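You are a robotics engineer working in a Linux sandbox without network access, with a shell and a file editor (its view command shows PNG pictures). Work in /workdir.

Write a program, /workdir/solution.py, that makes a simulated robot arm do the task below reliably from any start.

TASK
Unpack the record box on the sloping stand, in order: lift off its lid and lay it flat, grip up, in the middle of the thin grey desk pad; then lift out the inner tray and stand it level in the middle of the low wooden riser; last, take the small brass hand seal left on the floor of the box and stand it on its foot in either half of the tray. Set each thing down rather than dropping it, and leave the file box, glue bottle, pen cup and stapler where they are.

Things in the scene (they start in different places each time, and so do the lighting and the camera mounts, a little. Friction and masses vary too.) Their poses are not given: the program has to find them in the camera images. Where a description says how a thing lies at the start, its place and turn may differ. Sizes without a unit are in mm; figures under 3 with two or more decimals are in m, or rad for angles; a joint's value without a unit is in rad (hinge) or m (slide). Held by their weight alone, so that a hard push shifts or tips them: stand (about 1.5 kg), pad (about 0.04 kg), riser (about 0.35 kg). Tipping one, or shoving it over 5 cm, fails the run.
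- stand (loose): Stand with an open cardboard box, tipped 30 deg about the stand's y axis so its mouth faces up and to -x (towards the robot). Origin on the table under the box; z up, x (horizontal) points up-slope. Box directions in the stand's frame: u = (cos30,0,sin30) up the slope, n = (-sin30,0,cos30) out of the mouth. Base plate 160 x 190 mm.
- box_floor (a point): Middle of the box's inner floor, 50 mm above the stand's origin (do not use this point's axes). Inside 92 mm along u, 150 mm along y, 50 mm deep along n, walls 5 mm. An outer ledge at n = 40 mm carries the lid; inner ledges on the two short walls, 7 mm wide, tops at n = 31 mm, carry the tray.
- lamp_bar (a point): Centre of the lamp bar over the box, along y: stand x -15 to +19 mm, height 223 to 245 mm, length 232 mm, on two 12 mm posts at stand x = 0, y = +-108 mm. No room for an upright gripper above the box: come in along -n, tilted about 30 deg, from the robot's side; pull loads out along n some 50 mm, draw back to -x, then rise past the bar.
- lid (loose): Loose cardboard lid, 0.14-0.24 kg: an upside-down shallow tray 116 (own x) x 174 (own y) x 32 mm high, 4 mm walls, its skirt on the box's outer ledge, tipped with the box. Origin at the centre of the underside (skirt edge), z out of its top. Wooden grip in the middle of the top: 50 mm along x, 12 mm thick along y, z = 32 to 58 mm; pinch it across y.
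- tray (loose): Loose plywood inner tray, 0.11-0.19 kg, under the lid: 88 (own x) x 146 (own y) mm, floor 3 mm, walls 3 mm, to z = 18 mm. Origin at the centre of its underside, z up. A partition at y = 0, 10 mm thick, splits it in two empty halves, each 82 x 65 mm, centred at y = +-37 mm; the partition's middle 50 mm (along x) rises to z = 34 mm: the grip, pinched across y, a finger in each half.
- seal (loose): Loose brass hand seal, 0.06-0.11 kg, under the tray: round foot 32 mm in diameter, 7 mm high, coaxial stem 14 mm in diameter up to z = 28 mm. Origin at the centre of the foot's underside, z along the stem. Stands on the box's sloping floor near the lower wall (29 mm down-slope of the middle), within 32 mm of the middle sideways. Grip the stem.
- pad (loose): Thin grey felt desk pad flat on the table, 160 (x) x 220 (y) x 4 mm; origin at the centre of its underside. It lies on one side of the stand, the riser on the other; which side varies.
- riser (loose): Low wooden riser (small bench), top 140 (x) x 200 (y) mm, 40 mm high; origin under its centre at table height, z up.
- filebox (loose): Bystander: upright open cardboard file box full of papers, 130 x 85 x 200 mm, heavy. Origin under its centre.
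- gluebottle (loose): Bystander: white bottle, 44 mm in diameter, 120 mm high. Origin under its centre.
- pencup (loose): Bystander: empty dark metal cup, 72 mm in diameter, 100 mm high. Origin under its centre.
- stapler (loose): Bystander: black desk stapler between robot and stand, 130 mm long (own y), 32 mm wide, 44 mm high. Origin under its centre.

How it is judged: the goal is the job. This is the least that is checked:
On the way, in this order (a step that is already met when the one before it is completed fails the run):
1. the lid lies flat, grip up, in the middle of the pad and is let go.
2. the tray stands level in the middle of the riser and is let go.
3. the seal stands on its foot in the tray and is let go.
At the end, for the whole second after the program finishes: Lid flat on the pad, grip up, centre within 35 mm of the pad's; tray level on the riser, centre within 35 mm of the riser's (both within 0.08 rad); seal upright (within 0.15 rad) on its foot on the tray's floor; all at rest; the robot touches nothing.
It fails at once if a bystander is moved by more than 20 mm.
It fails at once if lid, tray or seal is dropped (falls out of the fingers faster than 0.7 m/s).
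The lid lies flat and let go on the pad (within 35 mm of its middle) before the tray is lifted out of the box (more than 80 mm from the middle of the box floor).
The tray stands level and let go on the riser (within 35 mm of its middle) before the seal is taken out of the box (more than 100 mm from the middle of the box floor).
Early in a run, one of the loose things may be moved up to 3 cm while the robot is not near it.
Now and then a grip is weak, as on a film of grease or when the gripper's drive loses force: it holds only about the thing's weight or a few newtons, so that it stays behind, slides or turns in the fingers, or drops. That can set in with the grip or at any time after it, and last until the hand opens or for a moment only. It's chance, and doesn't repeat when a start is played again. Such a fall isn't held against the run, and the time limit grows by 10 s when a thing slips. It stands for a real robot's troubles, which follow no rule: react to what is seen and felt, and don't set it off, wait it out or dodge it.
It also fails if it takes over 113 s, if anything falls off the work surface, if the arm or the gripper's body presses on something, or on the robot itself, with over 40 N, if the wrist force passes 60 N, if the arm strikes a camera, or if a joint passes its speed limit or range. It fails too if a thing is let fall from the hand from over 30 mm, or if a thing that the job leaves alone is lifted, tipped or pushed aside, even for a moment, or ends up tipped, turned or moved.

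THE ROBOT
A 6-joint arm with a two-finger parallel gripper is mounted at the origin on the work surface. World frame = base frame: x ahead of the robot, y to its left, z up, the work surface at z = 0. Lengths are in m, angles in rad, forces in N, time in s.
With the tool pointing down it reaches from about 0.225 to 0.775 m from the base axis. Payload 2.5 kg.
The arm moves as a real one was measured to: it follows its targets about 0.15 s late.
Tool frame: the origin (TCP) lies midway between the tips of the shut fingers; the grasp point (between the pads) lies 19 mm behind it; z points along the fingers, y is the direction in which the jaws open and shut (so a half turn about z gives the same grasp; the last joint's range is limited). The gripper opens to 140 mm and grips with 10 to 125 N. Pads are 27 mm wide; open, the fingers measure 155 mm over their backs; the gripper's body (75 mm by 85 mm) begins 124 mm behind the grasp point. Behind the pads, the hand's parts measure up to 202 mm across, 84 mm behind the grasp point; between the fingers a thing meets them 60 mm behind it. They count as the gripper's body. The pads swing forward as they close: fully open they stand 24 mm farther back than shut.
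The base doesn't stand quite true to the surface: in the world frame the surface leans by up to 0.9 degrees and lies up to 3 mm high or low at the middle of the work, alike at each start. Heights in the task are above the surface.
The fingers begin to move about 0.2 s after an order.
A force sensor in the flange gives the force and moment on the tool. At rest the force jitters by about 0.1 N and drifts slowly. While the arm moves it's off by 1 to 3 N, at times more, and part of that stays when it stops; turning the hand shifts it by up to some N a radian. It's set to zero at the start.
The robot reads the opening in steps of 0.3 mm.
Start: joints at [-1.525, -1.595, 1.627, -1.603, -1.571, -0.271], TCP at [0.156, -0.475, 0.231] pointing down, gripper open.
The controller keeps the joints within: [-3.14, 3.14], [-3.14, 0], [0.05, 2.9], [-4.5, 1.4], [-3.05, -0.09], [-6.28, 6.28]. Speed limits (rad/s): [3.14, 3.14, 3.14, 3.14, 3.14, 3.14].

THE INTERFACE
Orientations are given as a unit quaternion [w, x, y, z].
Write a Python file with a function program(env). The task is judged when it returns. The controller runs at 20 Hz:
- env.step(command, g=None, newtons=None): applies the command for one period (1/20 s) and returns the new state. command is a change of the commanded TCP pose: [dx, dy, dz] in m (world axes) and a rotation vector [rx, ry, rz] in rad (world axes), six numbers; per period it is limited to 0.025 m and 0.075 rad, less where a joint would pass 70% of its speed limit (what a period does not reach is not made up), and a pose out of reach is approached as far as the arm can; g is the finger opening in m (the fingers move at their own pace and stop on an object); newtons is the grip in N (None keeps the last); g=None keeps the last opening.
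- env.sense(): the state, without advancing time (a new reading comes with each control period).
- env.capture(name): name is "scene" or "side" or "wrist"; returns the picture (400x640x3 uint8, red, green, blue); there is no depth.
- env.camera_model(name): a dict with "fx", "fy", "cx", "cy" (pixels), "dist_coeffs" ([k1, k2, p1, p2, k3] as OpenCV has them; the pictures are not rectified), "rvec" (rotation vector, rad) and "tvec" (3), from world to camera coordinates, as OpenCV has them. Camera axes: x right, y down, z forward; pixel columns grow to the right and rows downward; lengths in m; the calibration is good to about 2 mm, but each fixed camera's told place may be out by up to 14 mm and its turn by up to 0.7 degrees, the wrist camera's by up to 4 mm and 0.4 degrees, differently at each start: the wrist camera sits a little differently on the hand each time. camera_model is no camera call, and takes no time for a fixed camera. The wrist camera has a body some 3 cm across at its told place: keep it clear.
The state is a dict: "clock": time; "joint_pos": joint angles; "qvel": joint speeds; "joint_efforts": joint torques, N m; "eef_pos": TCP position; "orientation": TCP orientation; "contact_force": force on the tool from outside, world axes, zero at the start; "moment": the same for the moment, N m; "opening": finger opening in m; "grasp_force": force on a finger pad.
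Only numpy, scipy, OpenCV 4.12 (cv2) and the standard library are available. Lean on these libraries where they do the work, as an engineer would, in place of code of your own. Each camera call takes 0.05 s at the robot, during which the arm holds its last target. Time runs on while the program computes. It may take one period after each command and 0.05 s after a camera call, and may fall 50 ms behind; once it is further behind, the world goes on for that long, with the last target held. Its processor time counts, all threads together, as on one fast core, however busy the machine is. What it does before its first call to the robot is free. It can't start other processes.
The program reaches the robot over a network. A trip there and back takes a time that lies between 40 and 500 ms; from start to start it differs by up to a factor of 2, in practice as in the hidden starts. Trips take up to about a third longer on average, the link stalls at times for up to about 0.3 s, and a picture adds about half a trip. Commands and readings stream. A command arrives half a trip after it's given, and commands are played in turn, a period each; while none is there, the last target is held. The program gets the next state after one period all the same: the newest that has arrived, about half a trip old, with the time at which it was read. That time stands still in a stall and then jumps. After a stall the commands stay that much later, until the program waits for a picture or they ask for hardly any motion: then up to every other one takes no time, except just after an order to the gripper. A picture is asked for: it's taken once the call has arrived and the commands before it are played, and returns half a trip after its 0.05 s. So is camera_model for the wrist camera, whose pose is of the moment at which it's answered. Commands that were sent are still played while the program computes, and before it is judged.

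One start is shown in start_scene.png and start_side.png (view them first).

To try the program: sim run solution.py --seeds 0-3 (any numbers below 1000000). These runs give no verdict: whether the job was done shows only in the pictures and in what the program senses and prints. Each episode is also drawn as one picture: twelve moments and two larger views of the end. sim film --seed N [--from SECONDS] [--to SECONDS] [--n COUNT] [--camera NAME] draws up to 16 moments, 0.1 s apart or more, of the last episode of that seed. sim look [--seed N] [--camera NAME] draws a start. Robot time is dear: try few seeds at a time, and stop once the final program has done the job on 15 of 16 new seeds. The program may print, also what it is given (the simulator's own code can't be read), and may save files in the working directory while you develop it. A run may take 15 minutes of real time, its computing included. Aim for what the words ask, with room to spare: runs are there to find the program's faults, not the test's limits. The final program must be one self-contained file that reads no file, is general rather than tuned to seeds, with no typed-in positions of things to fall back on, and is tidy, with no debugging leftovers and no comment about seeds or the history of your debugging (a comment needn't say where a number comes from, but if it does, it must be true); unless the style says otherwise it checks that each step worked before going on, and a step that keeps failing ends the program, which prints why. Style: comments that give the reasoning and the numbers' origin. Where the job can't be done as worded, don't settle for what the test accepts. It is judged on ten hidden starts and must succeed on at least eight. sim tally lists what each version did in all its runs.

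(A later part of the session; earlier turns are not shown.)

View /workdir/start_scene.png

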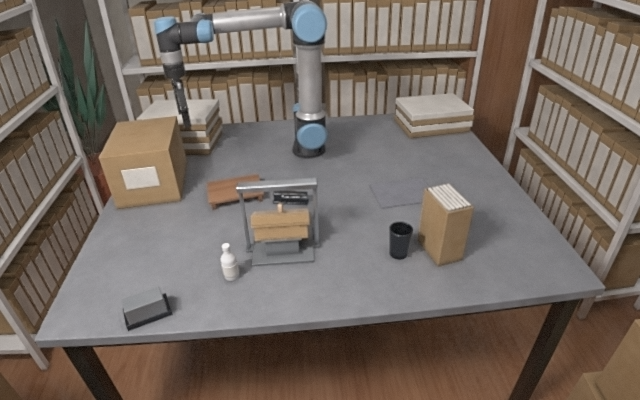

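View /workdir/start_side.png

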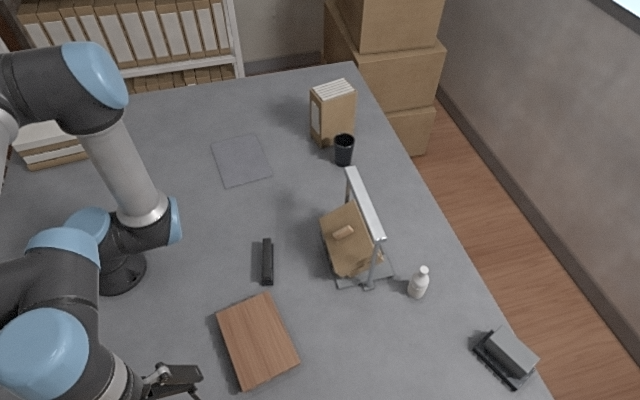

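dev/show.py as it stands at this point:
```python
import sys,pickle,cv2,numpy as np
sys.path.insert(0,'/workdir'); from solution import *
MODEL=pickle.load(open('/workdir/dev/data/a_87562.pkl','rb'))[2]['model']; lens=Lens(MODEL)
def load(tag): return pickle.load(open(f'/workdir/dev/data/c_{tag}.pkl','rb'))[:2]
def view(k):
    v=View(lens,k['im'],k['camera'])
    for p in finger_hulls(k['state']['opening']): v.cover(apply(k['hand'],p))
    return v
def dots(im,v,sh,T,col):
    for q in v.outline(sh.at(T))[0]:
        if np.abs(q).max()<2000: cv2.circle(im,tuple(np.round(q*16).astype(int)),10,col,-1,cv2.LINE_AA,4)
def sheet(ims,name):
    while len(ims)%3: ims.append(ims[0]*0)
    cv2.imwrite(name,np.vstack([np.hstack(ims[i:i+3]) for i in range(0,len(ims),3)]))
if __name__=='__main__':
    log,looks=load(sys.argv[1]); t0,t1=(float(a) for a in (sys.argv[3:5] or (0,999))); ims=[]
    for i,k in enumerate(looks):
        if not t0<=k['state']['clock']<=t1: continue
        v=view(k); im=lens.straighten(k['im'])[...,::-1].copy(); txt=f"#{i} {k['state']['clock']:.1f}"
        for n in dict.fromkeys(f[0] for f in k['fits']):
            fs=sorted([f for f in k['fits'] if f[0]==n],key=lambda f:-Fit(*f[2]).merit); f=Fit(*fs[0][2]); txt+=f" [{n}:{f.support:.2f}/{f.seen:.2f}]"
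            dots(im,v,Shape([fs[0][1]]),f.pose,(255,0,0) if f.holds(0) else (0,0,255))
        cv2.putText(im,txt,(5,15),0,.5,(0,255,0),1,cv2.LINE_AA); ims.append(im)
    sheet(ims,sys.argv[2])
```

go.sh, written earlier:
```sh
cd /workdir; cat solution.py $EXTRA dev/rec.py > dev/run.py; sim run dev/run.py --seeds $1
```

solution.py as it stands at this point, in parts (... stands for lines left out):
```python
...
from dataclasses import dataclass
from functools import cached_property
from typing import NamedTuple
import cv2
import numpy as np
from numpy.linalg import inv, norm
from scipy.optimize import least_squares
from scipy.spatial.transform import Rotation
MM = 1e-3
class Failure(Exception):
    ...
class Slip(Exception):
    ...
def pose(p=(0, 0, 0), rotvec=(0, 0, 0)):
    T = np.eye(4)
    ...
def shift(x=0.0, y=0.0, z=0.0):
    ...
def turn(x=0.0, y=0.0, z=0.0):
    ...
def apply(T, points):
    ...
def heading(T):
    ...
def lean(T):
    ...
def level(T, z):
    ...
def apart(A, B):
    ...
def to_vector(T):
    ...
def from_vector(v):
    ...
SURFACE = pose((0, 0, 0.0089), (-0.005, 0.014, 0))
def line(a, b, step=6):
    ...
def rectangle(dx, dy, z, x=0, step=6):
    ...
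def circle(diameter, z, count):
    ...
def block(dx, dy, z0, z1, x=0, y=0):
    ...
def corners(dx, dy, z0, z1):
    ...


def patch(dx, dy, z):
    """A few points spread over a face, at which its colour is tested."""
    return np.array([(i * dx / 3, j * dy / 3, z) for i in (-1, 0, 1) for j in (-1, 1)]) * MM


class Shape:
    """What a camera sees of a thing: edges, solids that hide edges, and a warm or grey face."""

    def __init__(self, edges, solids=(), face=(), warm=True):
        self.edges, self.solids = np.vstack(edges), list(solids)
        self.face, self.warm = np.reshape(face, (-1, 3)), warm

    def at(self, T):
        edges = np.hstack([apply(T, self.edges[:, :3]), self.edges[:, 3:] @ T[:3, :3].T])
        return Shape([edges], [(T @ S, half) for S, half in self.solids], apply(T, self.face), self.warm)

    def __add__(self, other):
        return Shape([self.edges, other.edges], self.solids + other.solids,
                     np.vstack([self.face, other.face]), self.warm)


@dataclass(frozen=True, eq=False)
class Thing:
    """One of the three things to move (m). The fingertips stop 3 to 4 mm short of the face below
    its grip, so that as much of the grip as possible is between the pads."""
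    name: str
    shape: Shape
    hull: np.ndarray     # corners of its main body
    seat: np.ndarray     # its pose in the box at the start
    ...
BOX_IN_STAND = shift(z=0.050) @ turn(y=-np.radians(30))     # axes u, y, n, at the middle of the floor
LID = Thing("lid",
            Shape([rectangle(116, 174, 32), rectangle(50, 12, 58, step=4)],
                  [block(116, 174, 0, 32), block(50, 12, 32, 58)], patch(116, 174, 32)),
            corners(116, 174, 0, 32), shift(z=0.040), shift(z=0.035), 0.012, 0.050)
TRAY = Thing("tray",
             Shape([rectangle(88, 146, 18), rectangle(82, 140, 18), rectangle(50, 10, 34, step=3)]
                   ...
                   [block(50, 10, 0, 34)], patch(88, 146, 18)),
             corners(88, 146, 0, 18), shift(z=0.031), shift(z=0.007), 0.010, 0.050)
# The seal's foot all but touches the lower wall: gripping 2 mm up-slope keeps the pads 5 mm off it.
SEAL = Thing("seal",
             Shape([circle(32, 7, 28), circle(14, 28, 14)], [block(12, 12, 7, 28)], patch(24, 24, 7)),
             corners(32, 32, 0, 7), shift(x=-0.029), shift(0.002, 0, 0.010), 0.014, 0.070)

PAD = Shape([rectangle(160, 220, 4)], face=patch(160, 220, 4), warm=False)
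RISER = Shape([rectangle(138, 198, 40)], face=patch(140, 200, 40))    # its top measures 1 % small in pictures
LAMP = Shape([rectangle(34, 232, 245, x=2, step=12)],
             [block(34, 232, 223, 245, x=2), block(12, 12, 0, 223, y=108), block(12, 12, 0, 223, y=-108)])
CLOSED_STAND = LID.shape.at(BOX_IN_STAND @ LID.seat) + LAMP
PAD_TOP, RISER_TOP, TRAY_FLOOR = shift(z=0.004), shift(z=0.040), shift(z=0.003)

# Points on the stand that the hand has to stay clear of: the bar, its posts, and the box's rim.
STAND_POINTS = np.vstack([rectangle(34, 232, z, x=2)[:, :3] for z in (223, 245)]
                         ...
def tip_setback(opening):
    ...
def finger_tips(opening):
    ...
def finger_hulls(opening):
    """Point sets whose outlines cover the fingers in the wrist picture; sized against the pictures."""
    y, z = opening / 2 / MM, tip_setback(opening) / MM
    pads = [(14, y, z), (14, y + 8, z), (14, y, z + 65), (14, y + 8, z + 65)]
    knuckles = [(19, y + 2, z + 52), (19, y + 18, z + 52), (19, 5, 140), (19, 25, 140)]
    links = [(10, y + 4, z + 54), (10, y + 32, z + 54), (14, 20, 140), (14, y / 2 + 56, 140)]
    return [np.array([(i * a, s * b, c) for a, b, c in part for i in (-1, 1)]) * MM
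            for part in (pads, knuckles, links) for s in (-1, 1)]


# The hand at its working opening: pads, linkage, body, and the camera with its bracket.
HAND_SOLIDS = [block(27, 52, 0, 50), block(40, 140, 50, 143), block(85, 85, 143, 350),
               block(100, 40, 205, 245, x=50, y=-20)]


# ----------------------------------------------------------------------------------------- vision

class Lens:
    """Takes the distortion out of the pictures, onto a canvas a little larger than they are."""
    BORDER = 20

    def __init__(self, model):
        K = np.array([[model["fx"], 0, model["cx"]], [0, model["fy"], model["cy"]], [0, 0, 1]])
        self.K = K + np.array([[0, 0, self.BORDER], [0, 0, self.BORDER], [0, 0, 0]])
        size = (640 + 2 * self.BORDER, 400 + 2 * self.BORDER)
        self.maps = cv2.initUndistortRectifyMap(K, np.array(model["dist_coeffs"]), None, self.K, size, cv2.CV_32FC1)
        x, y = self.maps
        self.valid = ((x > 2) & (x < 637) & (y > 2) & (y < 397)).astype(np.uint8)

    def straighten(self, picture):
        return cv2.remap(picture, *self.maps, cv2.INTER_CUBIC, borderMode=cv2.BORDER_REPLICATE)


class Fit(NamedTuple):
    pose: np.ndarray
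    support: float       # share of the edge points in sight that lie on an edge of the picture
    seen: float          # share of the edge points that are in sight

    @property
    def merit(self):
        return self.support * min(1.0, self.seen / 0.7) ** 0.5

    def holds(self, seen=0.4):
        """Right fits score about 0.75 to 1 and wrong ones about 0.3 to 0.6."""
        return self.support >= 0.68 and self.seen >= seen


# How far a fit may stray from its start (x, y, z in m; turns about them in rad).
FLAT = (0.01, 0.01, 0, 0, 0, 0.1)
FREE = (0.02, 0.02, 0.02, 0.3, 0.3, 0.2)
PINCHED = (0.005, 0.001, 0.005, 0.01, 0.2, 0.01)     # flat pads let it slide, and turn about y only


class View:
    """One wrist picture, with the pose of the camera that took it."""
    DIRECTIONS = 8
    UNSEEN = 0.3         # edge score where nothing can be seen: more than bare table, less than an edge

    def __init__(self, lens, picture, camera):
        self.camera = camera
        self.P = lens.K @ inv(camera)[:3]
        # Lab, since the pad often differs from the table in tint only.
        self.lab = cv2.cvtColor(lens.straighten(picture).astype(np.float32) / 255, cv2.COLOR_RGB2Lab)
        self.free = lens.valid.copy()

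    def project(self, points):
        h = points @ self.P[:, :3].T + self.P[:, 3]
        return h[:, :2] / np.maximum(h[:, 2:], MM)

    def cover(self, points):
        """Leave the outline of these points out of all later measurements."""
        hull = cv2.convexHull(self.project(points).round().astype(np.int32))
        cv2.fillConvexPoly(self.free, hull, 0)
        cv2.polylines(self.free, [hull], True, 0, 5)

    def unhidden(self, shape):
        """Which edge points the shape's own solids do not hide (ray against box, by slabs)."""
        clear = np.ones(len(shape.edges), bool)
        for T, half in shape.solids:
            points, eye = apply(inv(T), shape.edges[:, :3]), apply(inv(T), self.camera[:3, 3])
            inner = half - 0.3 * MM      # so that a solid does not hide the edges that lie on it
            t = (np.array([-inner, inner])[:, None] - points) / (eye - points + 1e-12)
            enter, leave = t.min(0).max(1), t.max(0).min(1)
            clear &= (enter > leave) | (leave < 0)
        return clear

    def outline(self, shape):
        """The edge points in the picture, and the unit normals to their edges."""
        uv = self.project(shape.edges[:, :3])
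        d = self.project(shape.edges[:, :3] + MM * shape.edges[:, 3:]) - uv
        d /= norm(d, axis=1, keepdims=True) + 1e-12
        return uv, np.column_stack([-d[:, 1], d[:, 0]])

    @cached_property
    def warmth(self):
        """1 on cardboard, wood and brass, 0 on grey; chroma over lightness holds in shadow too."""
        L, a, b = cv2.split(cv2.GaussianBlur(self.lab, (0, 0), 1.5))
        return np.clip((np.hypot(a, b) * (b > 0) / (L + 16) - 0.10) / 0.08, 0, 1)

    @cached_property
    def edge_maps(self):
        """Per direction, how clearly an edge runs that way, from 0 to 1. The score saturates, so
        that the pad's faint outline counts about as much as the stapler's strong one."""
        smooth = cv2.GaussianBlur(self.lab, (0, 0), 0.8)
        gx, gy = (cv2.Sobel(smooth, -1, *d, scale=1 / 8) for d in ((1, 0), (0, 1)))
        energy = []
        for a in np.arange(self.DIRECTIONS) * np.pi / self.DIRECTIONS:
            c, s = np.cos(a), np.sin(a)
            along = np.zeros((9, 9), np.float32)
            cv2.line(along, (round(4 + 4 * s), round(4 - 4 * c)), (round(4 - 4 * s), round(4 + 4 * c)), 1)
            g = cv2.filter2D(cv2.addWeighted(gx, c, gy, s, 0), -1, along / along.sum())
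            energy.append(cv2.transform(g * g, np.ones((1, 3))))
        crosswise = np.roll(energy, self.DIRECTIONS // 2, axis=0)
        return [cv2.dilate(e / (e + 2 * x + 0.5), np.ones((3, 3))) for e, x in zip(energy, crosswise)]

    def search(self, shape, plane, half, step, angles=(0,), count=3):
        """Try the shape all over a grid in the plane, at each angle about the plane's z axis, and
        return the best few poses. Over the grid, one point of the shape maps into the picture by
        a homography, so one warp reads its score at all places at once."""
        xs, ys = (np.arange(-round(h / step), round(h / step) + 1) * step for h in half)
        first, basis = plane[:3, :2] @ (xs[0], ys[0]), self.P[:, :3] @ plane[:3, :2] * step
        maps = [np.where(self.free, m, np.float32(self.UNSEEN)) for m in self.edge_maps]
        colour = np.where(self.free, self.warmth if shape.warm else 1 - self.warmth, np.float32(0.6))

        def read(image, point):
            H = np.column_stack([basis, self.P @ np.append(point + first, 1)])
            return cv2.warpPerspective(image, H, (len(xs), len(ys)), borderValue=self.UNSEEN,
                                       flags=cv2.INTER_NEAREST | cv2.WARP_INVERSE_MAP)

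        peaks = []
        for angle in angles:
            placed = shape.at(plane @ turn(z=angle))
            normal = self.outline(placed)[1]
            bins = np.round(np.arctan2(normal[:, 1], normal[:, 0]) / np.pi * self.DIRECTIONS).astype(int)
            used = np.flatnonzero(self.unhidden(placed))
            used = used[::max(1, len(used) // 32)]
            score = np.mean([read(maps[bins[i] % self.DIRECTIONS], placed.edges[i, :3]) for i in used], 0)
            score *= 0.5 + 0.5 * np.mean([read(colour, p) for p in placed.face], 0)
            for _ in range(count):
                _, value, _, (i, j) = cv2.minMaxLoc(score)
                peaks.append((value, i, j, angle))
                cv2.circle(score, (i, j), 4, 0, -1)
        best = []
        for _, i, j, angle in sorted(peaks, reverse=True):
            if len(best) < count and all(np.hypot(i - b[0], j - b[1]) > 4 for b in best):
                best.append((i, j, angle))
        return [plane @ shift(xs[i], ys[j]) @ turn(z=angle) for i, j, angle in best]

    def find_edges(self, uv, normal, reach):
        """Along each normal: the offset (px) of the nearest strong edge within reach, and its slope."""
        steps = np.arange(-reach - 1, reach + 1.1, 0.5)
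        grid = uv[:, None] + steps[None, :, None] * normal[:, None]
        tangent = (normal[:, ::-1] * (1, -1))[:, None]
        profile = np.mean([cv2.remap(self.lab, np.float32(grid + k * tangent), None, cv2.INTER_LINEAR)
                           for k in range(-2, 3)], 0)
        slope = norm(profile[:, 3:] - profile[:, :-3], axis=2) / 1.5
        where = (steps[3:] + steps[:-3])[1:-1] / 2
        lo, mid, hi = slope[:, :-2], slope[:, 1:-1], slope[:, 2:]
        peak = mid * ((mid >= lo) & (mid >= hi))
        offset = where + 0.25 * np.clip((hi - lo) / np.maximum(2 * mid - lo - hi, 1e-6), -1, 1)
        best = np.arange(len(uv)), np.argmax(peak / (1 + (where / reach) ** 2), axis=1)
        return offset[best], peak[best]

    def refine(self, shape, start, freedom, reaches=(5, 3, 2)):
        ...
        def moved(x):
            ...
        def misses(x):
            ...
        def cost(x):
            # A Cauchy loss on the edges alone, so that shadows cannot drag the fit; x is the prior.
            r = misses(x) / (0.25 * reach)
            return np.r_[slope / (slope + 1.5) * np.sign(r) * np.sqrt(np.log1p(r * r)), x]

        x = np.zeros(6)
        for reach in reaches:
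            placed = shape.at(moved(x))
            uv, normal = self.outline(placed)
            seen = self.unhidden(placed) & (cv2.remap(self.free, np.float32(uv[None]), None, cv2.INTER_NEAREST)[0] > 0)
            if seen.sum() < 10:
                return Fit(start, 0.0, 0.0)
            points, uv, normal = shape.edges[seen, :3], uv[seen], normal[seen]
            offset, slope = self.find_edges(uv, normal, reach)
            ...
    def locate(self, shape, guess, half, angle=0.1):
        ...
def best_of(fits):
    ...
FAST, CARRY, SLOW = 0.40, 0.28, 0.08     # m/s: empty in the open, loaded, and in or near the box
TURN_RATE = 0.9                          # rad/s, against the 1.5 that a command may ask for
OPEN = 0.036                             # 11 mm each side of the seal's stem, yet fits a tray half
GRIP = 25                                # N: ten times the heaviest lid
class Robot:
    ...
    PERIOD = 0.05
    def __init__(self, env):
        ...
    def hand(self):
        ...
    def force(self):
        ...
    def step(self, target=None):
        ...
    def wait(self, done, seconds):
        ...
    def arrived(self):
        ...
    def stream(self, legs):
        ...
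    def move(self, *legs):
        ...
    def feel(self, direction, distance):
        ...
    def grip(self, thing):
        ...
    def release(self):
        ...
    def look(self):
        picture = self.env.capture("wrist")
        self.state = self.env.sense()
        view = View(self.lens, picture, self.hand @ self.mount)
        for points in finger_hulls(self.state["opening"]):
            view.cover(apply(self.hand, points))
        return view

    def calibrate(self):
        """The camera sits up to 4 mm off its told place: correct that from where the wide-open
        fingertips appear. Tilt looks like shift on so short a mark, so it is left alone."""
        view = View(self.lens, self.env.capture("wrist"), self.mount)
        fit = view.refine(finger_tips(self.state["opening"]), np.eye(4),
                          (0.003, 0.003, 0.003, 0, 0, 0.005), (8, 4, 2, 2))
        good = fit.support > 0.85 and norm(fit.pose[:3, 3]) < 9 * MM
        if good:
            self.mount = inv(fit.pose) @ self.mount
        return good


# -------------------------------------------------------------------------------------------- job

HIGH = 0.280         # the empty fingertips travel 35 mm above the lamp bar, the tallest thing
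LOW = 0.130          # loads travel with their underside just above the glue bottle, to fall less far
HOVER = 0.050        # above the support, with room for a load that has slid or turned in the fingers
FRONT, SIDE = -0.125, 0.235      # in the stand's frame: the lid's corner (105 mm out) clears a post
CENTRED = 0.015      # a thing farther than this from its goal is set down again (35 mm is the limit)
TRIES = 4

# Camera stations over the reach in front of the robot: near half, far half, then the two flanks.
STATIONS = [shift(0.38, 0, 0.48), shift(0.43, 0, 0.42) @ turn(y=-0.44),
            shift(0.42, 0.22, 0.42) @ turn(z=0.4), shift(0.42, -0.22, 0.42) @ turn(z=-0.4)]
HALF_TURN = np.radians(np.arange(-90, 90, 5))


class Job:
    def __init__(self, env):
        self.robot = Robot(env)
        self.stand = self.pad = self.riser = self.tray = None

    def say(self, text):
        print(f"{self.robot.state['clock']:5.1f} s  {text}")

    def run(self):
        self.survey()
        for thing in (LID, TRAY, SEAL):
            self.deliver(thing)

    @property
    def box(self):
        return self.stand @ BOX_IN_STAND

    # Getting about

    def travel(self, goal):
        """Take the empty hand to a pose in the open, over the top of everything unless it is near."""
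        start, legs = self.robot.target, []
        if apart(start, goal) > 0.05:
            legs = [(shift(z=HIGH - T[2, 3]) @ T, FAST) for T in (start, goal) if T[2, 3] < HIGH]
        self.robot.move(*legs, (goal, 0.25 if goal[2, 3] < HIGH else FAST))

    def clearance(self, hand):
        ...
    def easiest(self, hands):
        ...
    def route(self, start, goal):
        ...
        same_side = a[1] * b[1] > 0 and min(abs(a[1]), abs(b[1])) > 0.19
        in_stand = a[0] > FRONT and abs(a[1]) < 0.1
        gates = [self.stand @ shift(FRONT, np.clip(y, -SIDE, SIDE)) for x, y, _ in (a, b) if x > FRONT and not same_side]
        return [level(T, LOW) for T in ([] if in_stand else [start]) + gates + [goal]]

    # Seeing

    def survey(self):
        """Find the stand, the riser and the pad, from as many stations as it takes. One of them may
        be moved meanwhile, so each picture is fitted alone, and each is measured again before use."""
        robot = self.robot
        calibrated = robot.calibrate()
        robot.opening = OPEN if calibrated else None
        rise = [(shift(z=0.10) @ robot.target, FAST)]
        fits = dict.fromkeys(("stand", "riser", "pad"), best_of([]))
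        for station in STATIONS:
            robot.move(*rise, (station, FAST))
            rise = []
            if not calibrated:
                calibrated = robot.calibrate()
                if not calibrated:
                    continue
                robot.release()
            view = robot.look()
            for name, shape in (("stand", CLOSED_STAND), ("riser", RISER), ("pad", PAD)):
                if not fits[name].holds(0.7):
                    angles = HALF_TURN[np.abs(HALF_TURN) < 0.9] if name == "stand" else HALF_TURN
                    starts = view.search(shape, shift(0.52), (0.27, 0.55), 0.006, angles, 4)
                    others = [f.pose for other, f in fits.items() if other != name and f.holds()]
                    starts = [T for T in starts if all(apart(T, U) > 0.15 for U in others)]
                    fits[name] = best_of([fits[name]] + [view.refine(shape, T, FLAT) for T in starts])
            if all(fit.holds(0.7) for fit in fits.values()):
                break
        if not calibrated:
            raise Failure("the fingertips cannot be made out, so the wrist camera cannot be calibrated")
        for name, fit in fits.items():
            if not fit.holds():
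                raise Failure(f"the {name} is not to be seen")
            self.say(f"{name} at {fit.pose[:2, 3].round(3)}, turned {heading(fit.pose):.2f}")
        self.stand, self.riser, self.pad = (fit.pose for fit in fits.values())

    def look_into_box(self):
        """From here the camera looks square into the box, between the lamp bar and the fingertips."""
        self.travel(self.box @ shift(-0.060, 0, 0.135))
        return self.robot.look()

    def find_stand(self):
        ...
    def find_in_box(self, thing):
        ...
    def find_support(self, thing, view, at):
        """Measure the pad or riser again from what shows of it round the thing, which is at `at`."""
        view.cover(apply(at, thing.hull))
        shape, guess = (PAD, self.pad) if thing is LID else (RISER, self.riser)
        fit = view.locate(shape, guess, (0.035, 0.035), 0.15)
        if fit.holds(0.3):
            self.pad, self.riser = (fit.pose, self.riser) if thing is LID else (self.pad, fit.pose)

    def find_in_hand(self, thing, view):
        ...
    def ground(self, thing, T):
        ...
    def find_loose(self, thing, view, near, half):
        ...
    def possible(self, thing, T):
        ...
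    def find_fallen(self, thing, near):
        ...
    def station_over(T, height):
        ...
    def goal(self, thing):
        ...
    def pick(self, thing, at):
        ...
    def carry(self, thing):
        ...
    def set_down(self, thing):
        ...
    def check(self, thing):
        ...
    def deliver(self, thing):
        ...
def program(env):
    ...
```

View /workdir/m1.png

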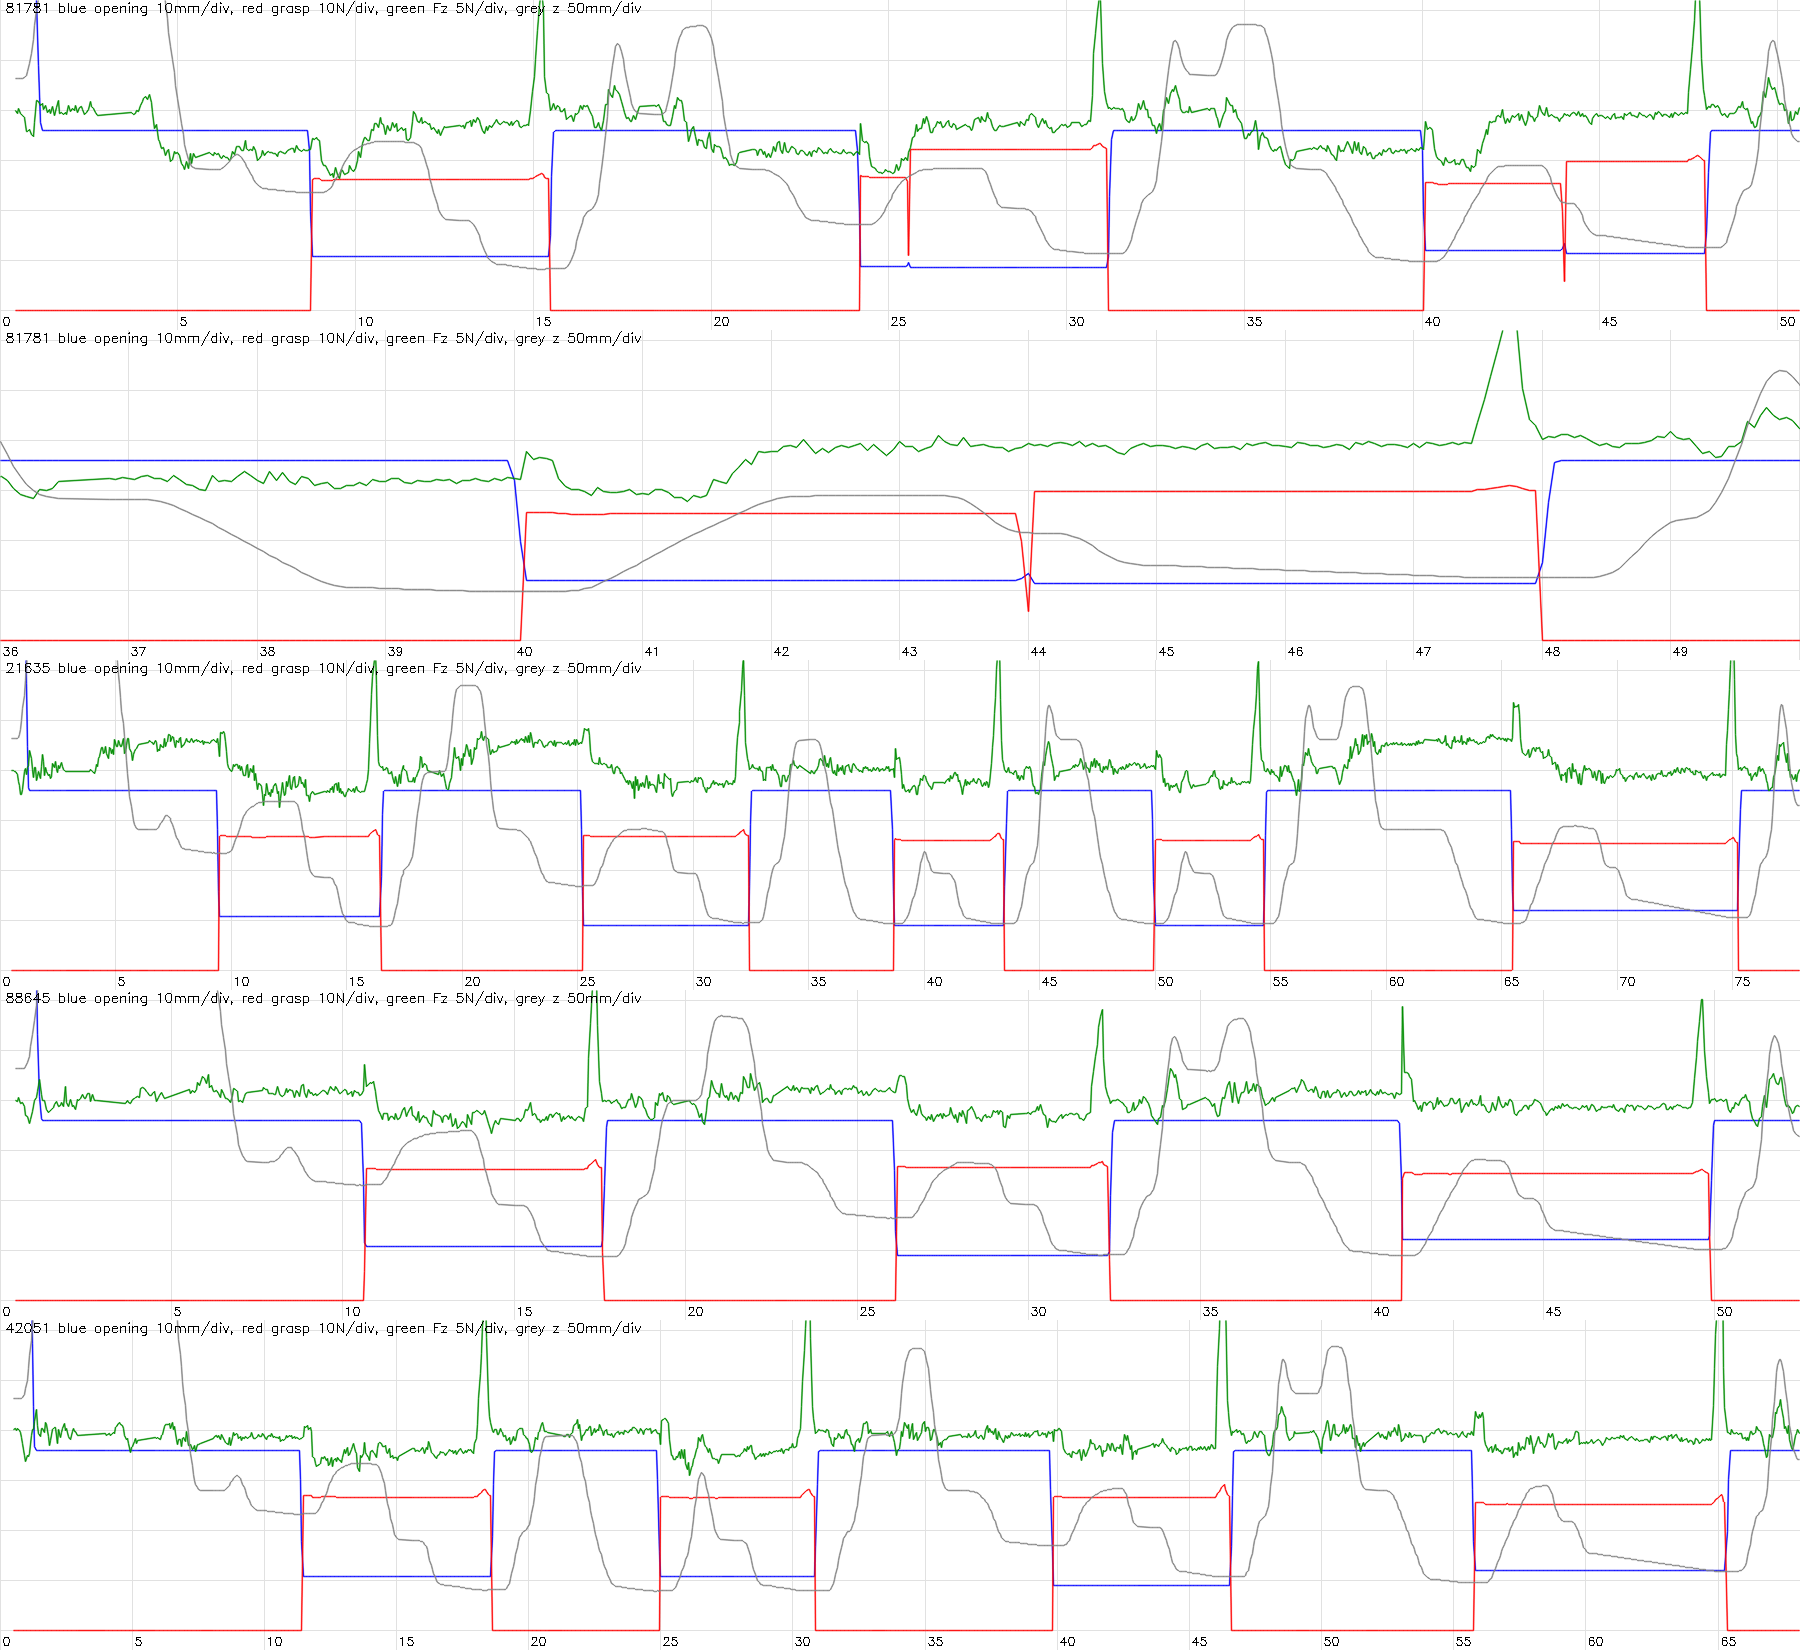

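```bash
cd /workdir; python3 - <<'E'
s=open('solution.py').read()
a=s.index('class Shape:'); b=s.index('@dataclass')
s=s[:a]+'''class Shape:
    """What a camera sees of a thing: edges, solids that hide edges, and a warm or grey face.
    The gain weighs the L, a and b channels so that a slope of 1 per pixel is a faint edge."""

    def __init__(self, edges, solids=(), face=(), warm=True, gain=(1, 1, 1)):
        self.edges, self.solids = np.vstack(edges), list(solids)
        self.face, self.warm, self.gain = np.reshape(face, (-1, 3)), warm, gain

    def at(self, T):
        edges = np.hstack([apply(T, self.edges[:, :3]), self.edges[:, 3:] @ T[:3, :3].T])
        return Shape([edges], [(T @ S, half) for S, half in self.solids], apply(T, self.face), self.warm, self.gain)

    def __add__(self, other):
        return Shape([self.edges, other.edges], self.solids + other.solids,
                     np.vstack([self.face, other.face]), self.warm, self.gain)


'''+s[b:]
s=s.replace('''    @cached_property
    def edge_maps(self):
        """Per direction, how clearly an edge runs that way, from 0 to 1. The score saturates, so
        that the pad's faint outline counts about as much as the stapler's strong one."""
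        smooth''','''    @cached_property
    def gradients(self):
        """Per direction, the squared slope of each channel across it, averaged over 9 px along it."""
        smooth''')
s=s.replace('''        energy = []
        for a in''','''        squares = []
        for a in''')
s=s.replace('''            energy.append(cv2.transform(g * g, np.ones((1, 3))))
        crosswise = np.roll(energy, self.DIRECTIONS // 2, axis=0)
        return [cv2.dilate(e / (e + 2 * x + 0.5), np.ones((3, 3))) for e, x in zip(energy, crosswise)]
''','''            squares.append(g * g)
        return squares

    def edge_maps(self, gain):
        """Per direction, how clearly an edge runs that way, from 0 to 1. The score saturates, so
        that the pad's faint outline counts about as much as the stapler's strong one."""
        energy = [cv2.transform(g, np.square([gain], dtype=float)) for g in self.gradients]
        crosswise = np.roll(energy, self.DIRECTIONS // 2, axis=0)
        maps = [cv2.dilate(e / (e + 2 * x + 0.5), np.ones((3, 3))) for e, x in zip(energy, crosswise)]
        return [np.where(self.free, m, np.float32(self.UNSEEN)) for m in maps]
''')
s=s.replace("maps = [np.where(self.free, m, np.float32(self.UNSEEN)) for m in self.edge_maps]","maps = self.edge_maps(shape.gain)")
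s=s.replace("def find_edges(self, uv, normal, reach):","def find_edges(self, uv, normal, reach, gain):").replace("slope = norm(profile[:, 3:] - profile[:, :-3], axis=2) / 1.5","slope = norm((profile[:, 3:] - profile[:, :-3]) * gain, axis=2) / 1.5").replace("self.find_edges(uv, normal, reach)","self.find_edges(uv, normal, reach, shape.gain)")
open('solution.py','w').write(s)
E
cat > dev/t5.py <<'E'
from show import *
import copy
for name,base,n,gains in (('pad',PAD,128,[(1,1,1),(.8,2,2),(.6,3,3),(1.3,2.5,2.5)]),('riser',RISER,112,[(1,1,1),(.15,.4,.4),(.05,.3,.3)])):
  print(name,gains)
  for tag in (81781,21635,88645,42051):
    log,looks=load(tag); true=looks[-1]['world'][1 if name=='pad' else 2]
    for i,k in enumerate(looks):
        if not any(f[0]==n for f in k['fits']): continue
        v=view(k); th=LID if name=='pad' else TRAY
        fs=[Fit(*f[2]) for f in k['fits'] if f[0]==len(th.shape.edges)]
        if fs: v.cover(apply(best_of(fs).pose,th.hull))
        line=f'{tag} #{i:2d} '
        for g in gains:
            sh=copy.copy(base); sh.gain=g
            if fs: st=v.search(sh,true@shift(.01,-.01),(.035,.035),.0015,np.linspace(-.15,.15,7),5); r=[v.refine(sh,T,FLAT,(3,2,2)) for T in st]
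            else: st=v.search(sh,shift(.52),(.27,.55),.006,HALF_TURN,6); r=[v.refine(sh,T,FLAT) for T in st]
            b=best_of(r); o=best_of([f for f in r if apart(f.pose,b.pose)>(.006 if fs else .05)])
            line+=f'| {apart(b.pose,true)*1000:4.0f}mm {b.support:.2f}/{b.seen:.2f} vs {o.support:.2f}/{o.seen:.2f} '
        print(line)
E
cd dev; python3 t5.py
```

```text
pad [(1, 1, 1), (0.8, 2, 2), (0.6, 3, 3), (1.3, 2.5, 2.5)]
81781 # 1 |   14mm 1.00/1.00 vs 0.47/1.00 |   14mm 1.00/1.00 vs 0.44/1.00 |   14mm 0.99/1.00 vs 0.48/1.00 |   14mm 1.00/1.00 vs 0.50/1.00 
81781 # 3 |    1mm 1.00/0.41 vs 0.69/0.56 |    1mm 1.00/0.41 vs 0.68/0.56 |    1mm 1.00/0.41 vs 0.57/0.56 |    1mm 1.00/0.41 vs 0.75/0.56 
81781 # 4 |    0mm 1.00/1.00 vs 0.66/1.00 |    0mm 1.00/1.00 vs 0.67/1.00 |    0mm 1.00/1.00 vs 0.68/1.00 |    0mm 1.00/1.00 vs 0.66/1.00 
21635 # 1 |   18mm 0.80/1.00 vs 0.71/1.00 |   18mm 0.83/1.00 vs 0.70/1.00 |   18mm 0.90/1.00 vs 0.75/1.00 |   18mm 0.82/1.00 vs 0.73/1.00 
21635 # 3 |    3mm 0.89/0.57 vs 0.82/0.57 |    3mm 0.88/0.56 vs 0.80/0.58 |    3mm 0.94/0.56 vs 0.69/0.40 |    4mm 0.92/0.56 vs 0.85/0.58 
21635 # 4 |    0mm 0.90/1.00 vs 0.60/1.00 |    0mm 0.87/1.00 vs 0.53/1.00 |    0mm 0.96/1.00 vs 0.54/1.00 |    0mm 0.98/1.00 vs 0.62/1.00 
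88645 # 1 |    5mm 0.89/1.00 vs 0.41/1.00 |    6mm 0.98/1.00 vs 0.42/1.00 |    5mm 0.95/1.00 vs 0.45/1.00 |    5mm 0.88/1.00 vs 0.45/1.00 
88645 # 4 |    2mm 0.95/0.43 vs 0.69/0.41 |    1mm 0.91/0.43 vs 0.68/0.41 |    1mm 0.91/0.44 vs 0.67/0.41 |    2mm 0.95/0.43 vs 0.75/0.41 
88645 # 5 |    0mm 0.90/1.00 vs 0.79/0.81 |    0mm 0.93/1.00 vs 0.81/0.81 |    0mm 0.95/1.00 vs 0.84/0.81 |    0mm 0.92/1.00 vs 0.75/1.00 
42051 # 1 |   26mm 0.94/1.00 vs 0.48/1.00 |   26mm 0.93/1.00 vs 0.45/1.00 |   26mm 0.95/1.00 vs 0.40/1.00 |   26mm 0.94/1.00 vs 0.50/1.00 
42051 # 4 |    5mm 0.95/0.32 vs 0.73/0.52 |    5mm 0.95/0.32 vs 0.62/0.54 |    3mm 0.93/0.31 vs 0.80/0.32 |   18mm 0.75/0.52 vs 0.72/0.54 
42051 # 5 |    4mm 0.94/0.65 vs 0.70/0.66 |    4mm 0.94/0.65 vs 0.66/0.65 |    4mm 0.95/0.65 vs 0.63/1.00 |    4mm 0.96/0.65 vs 0.71/0.66 
42051 # 6 |    4mm 0.86/0.39 vs 0.82/0.40 |    4mm 0.86/0.39 vs 0.58/0.57 |    2mm 0.86/0.39 vs 0.60/0.57 |    4mm 0.86/0.39 vs 0.83/0.41 
42051 # 7 |    0mm 0.87/1.00 vs 0.57/0.93 |    0mm 0.86/1.00 vs 0.53/1.00 |    0mm 0.88/1.00 vs 0.57/1.00 |    0mm 0.89/1.00 vs 0.58/1.00 
riser [(1, 1, 1), (0.15, 0.4, 0.4), (0.05, 0.3, 0.3)]
81781 # 1 |    6mm 0.94/1.00 vs 0.54/1.00 |    5mm 0.84/1.00 vs 0.50/1.00 |    5mm 0.79/1.00 vs 0.45/1.00 
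81781 # 6 |   12mm 0.91/0.62 vs 0.91/0.60 |    1mm 0.97/0.60 vs 0.48/0.62 |    1mm 0.96/0.60 vs 0.48/0.60 
81781 # 7 |    0mm 0.98/1.00 vs 0.78/1.00 |    1mm 1.00/1.00 vs 0.60/0.84 |    1mm 1.00/1.00 vs 0.63/0.85 
21635 # 1 |    8mm 0.87/1.00 vs 0.54/1.00 |    8mm 0.99/1.00 vs 0.50/1.00 |    8mm 0.79/1.00 vs 0.47/1.00 
21635 # 6 |   12mm 0.88/0.59 vs 0.89/0.57 |    1mm 1.00/0.57 vs 0.54/0.54 |    1mm 0.42/0.57 vs 0.23/0.58 
21635 # 7 |    0mm 1.00/1.00 vs 0.93/0.76 |    0mm 1.00/1.00 vs 0.64/1.00 |    1mm 0.97/1.00 vs 0.59/0.85 
21635 # 8 |    1mm 0.94/0.55 vs 0.88/0.57 |    1mm 0.95/0.55 vs 0.45/0.57 |    1mm 0.50/0.55 vs 0.38/0.57 
21635 # 9 |   20mm 0.90/0.77 vs 0.82/1.00 |    0mm 1.00/1.00 vs 0.67/1.00 |    1mm 0.99/1.00 vs 0.62/0.85 
21635 #10 |    1mm 0.90/0.55 vs 0.88/0.57 |    1mm 0.95/0.55 vs 0.48/0.54 |    1mm 0.45/0.55 vs 0.33/0.57 
21635 #11 |   20mm 0.90/0.77 vs 0.79/1.00 |    0mm 1.00/1.00 vs 0.63/1.00 |    1mm 0.99/1.00 vs 0.63/0.85 
88645 # 1 |    8mm 1.00/0.57 vs 0.84/0.51 |    8mm 1.00/0.57 vs 0.82/0.50 |  308mm 0.82/0.50 vs 0.70/0.57 
88645 # 2 |    5mm 1.00/1.00 vs 0.77/1.00 |    5mm 1.00/1.00 vs 0.69/1.00 |  304mm 0.52/1.00 vs 0.51/1.00 
88645 # 7 |   11mm 0.92/0.59 vs 0.92/0.57 |    0mm 1.00/0.57 vs 0.50/0.57 |    0mm 1.00/0.57 vs 0.50/0.57 
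88645 # 8 |    0mm 1.00/1.00 vs 0.92/1.00 |    0mm 1.00/1.00 vs 0.68/1.00 |    1mm 1.00/1.00 vs 0.60/0.85 
42051 # 1 |    5mm 0.95/1.00 vs 0.75/0.60 |    5mm 1.00/1.00 vs 0.66/0.60 |    6mm 1.00/1.00 vs 0.38/0.59 
42051 # 9 |    1mm 1.00/0.59 vs 0.95/0.56 |    1mm 1.00/0.59 vs 0.49/0.60 |    1mm 0.94/0.59 vs 0.47/0.61 
42051 #10 |    0mm 1.00/1.00 vs 0.80/0.84 |    0mm 1.00/1.00 vs 0.62/0.84 |    0mm 1.00/1.00 vs 0.63/0.85
```

```bash
cd /workdir; python3 - <<'E'
s=open('solution.py').read()
s=s.replace('''PAD = Shape([rectangle(160, 220, 4)], face=patch(160, 220, 4), warm=False)
RISER = Shape([rectangle(138, 198, 40)], face=patch(140, 200, 40))    # its top measures 1 % small in pictures
''','''# The pad often differs from the table in tint alone. The riser goes by colour too, or its shadow
# passes for its edge; its top measures 1 % small in the pictures.
PAD = Shape([rectangle(160, 220, 4)], face=patch(160, 220, 4), warm=False, gain=(0.65, 2.8, 2.8))
RISER = Shape([rectangle(138, 198, 40)], face=patch(140, 200, 40), gain=(0.15, 0.45, 0.45))
''')
s=s.replace("        # Lab, since the pad often differs from the table in tint only.\n","")
s=s.replace("min(1.0, self.seen / 0.7) ** 0.5","min(1.0, self.seen / 0.7) ** 0.25")
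s=s.replace("if fit.holds(0.3):","if fit.holds(0.25):")
s=s.replace("if apart(start, goal) > 0.05:","if apart(start, goal) > 0.07:")
a=s.index('    def survey'); b=s.index('    def look_into_box')
s=s[:a]+'''    def calibrate(self):
        """Calibrate the wrist camera on the way to the first station, or, if clutter behind the
        fingertips spoils that, at one station after another."""
        robot = self.robot
        legs = [(shift(z=0.10) @ robot.target, FAST)]
        for station in STATIONS:
            done = robot.calibrate()
            if done:
                robot.opening = OPEN
            robot.move(*legs, (station, FAST))
            legs = []
            if done:
                return
        raise Failure("the fingertips cannot be made out, so the wrist camera cannot be calibrated")

    def survey(self):
        """Find the stand, the riser and the pad, from as many stations as it takes. One of them may
        be moved meanwhile, so each picture is fitted alone, and each is measured again before use."""
        shapes = {"stand": CLOSED_STAND, "riser": RISER, "pad": PAD}
        found = {name: [] for name in shapes}
        for station in STATIONS:
            if apart(self.robot.target, station) > MM:
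                self.robot.move((station, FAST))
            view = self.robot.look()
            for name, shape in shapes.items():
                angles = HALF_TURN[np.abs(HALF_TURN) < 0.9] if name == "stand" else HALF_TURN
                starts = view.search(shape, shift(0.52), (0.27, 0.55), 0.006, angles, 4)
                # A small bonus lets a newer fit win over an older one that is about as good.
                found[name] = ([fit._replace(support=fit.support - 0.05) for fit in found[name]]
                               + [view.refine(shape, T, FLAT) for T in starts])
            # The lid can pass for the riser and the base plate for the pad; the true two lie off
            # the stand, on opposite sides of it.
            stand = best_of(found["stand"])
            aside = {name: [(fit, fit.pose[1, 3] - stand.pose[1, 3]) for fit in found[name]
                            if apart(fit.pose, stand.pose) > 0.15] for name in ("riser", "pad")}
            riser = best_of(fit for fit, _ in aside["riser"])
            pad = best_of(fit for fit, y in aside["pad"] if y * (riser.pose[1, 3] - stand.pose[1, 3]) < 0)
            if stand.holds(0.65) and min(riser.merit, pad.merit) > 0.78:
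                break
        for name, fit in zip(shapes, (stand, riser, pad)):
            if not fit.holds():
                raise Failure(f"the {name} is not to be seen")
            self.say(f"{name} at {fit.pose[:2, 3].round(3)}, turned {heading(fit.pose):.2f}")
        self.stand, self.riser, self.pad = stand.pose, riser.pose, pad.pose

'''+s[b:]
s=s.replace('''                # A small bonus lets a newer fit win over an older one that is about as good.
                found[name] = ([fit._replace(support=fit.support - 0.05) for fit in found[name]]
                               + [view.refine(shape, T, FLAT) for T in starts])
''','''                fits = [view.refine(shape, T, FLAT) for T in starts]
                fresh = [fit.pose for fit in fits if fit.merit > 0.78]
                found[name] = fits + [old for old in found[name] if all(apart(old.pose, T) > 0.05 for T in fresh)]
''')
s=s.replace('''    def run(self):
        self.survey()''','''    def run(self):
        self.calibrate()
        self.survey()''')
open('solution.py','w').write(s)
E
time bash dev/go.sh 4-9
```

```text
seed 4: ran (64.87 s, 2.58 s of it while the program computed)
  peaks (forces smoothed over 0.04 s; joint_speed as a share of its limit): {'wrist_N': 18.35, 'joint_speed': 0.48}
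  printed:
    tag 42943
      5.6 s  stand at [ 0.695 -0.028], turned -0.11
      5.6 s  riser at [0.579 0.286], turned -0.16
      5.6 s  pad at [ 0.358 -0.193], turned 0.04
     18.4 s  lid touches +0.3 mm from the expected height
     21.2 s  lid is in place, 2 mm from the middle
     28.5 s  the tray slipped out of the fingers
     41.0 s  tray touches +0.2 mm from the expected height
     44.0 s  tray is in place, 1 mm from the middle
     59.1 s  seal touches +0.8 mm from the expected height
     63.3 s  seal is in place, 1 mm from the middle
     63.3 s  done
seed 5: ran (59.83 s, 1.81 s of it while the program computed)
  peaks (forces smoothed over 0.04 s; joint_speed as a share of its limit): {'wrist_N': 13.61, 'joint_speed': 0.55}
  printed:
    tag 64682
      3.4 s  stand at [0.483 0.13 ], turned -0.25
      3.4 s  riser at [ 0.545 -0.368], turned -0.19
      3.4 s  pad at [0.454 0.416], turned -0.18
     16.4 s  lid touches +0.6 mm from the expected height
     19.3 s  lid is in place, 1 mm from the middle
     34.3 s  tray touches -2.2 mm from the expected height
     37.4 s  tray is in place, 1 mm from the middle
     55.5 s  seal touches +0.2 mm from the expected height
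     58.2 s  seal is in place, 1 mm from the middle
     58.2 s  done
seed 6: ran (56.18 s, 2.38 s of it while the program computed)
  peaks (forces smoothed over 0.04 s; joint_speed as a share of its limit): {'wrist_N': 17.64, 'joint_speed': 0.51}
  printed:
    tag 19094
      5.5 s  stand at [ 0.639 -0.031], turned -0.51
      5.5 s  riser at [ 0.514 -0.262], turned -0.02
      5.5 s  pad at [0.345 0.257], turned -0.01
     18.1 s  lid touches +0.2 mm from the expected height
     20.9 s  lid is in place, 1 mm from the middle
     33.4 s  tray touches +0.8 mm from the expected height
     36.3 s  tray is in place, 4 mm from the middle
     52.1 s  seal touches -0.6 mm from the expected height
     54.7 s  seal is in place, 1 mm from the middle
     54.7 s  done
seed 7: ran (58.1 s, 1.77 s of it while the program computed)
  peaks (forces smoothed over 0.04 s; joint_speed as a share of its limit): {'wrist_N': 13.16, 'joint_speed': 0.61}
  printed:
    tag 73919
      3.4 s  stand at [0.586 0.122], turned -0.13
      3.4 s  riser at [ 0.479 -0.436], turned -0.19
      3.4 s  pad at [0.479 0.448], turned 0.18
     16.5 s  lid touches +0.7 mm from the expected height
     19.4 s  lid is in place, 3 mm from the middle
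     32.9 s  tray touches +1.4 mm from the expected height
     36.0 s  tray is in place, 1 mm from the middle
     53.8 s  seal touches +0.4 mm from the expected height
     56.6 s  seal is in place, 1 mm from the middle
     56.6 s  done
seed 8: ran (51.69 s, 1.73 s of it while the program computed)
  peaks (forces smoothed over 0.04 s; joint_speed as a share of its limit): {'wrist_N': 17.02, 'joint_speed': 0.51}
  printed:
    tag 67892
      3.1 s  stand at [ 0.543 -0.014], turned 0.02
      3.1 s  riser at [0.386 0.355], turned -0.10
      3.1 s  pad at [ 0.507 -0.318], turned 0.03
     15.4 s  lid touches +0.7 mm from the expected height
     18.0 s  lid is in place, 1 mm from the middle
     30.2 s  tray touches -0.7 mm from the expected height
     32.9 s  tray is in place, 1 mm from the middle
     47.7 s  seal touches +0.9 mm from the expected height
     50.2 s  seal is in place, 1 mm from the middle
     50.2 s  done
seed 9: ran (52.3 s, 2.44 s of it while the program computed)
  peaks (forces smoothed over 0.04 s; joint_speed as a share of its limit): {'wrist_N': 12.74, 'joint_speed': 0.47}
  printed:
    tag 65365
      5.1 s  stand at [ 0.625 -0.077], turned -0.20
      5.1 s  riser at [0.518 0.374], turned 0.18
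      5.1 s  pad at [ 0.363 -0.241], turned 0.11
     16.4 s  lid touches +1.1 mm from the expected height
     19.0 s  lid is in place, 1 mm from the middle
     30.7 s  tray touches +1.1 mm from the expected height
     33.4 s  tray is in place, 1 mm from the middle
     48.4 s  seal touches -1.4 mm from the expected height
     50.8 s  seal is in place, 2 mm from the middle
     50.8 s  done
seed 4 drawn, picture: /workdir/pics/film_24_4.png
seed 5 drawn, picture: /workdir/pics/film_24_5.png
seed 6 drawn, picture: /workdir/pics/film_24_6.png
seed 7 drawn, picture: /workdir/pics/film_24_7.png
seed 8 drawn, picture: /workdir/pics/film_24_8.png
seed 9 drawn, picture: /workdir/pics/film_24_9.png
6 run

real	1m32.461s
user	0m0.038s
sys	0m0.004s
```

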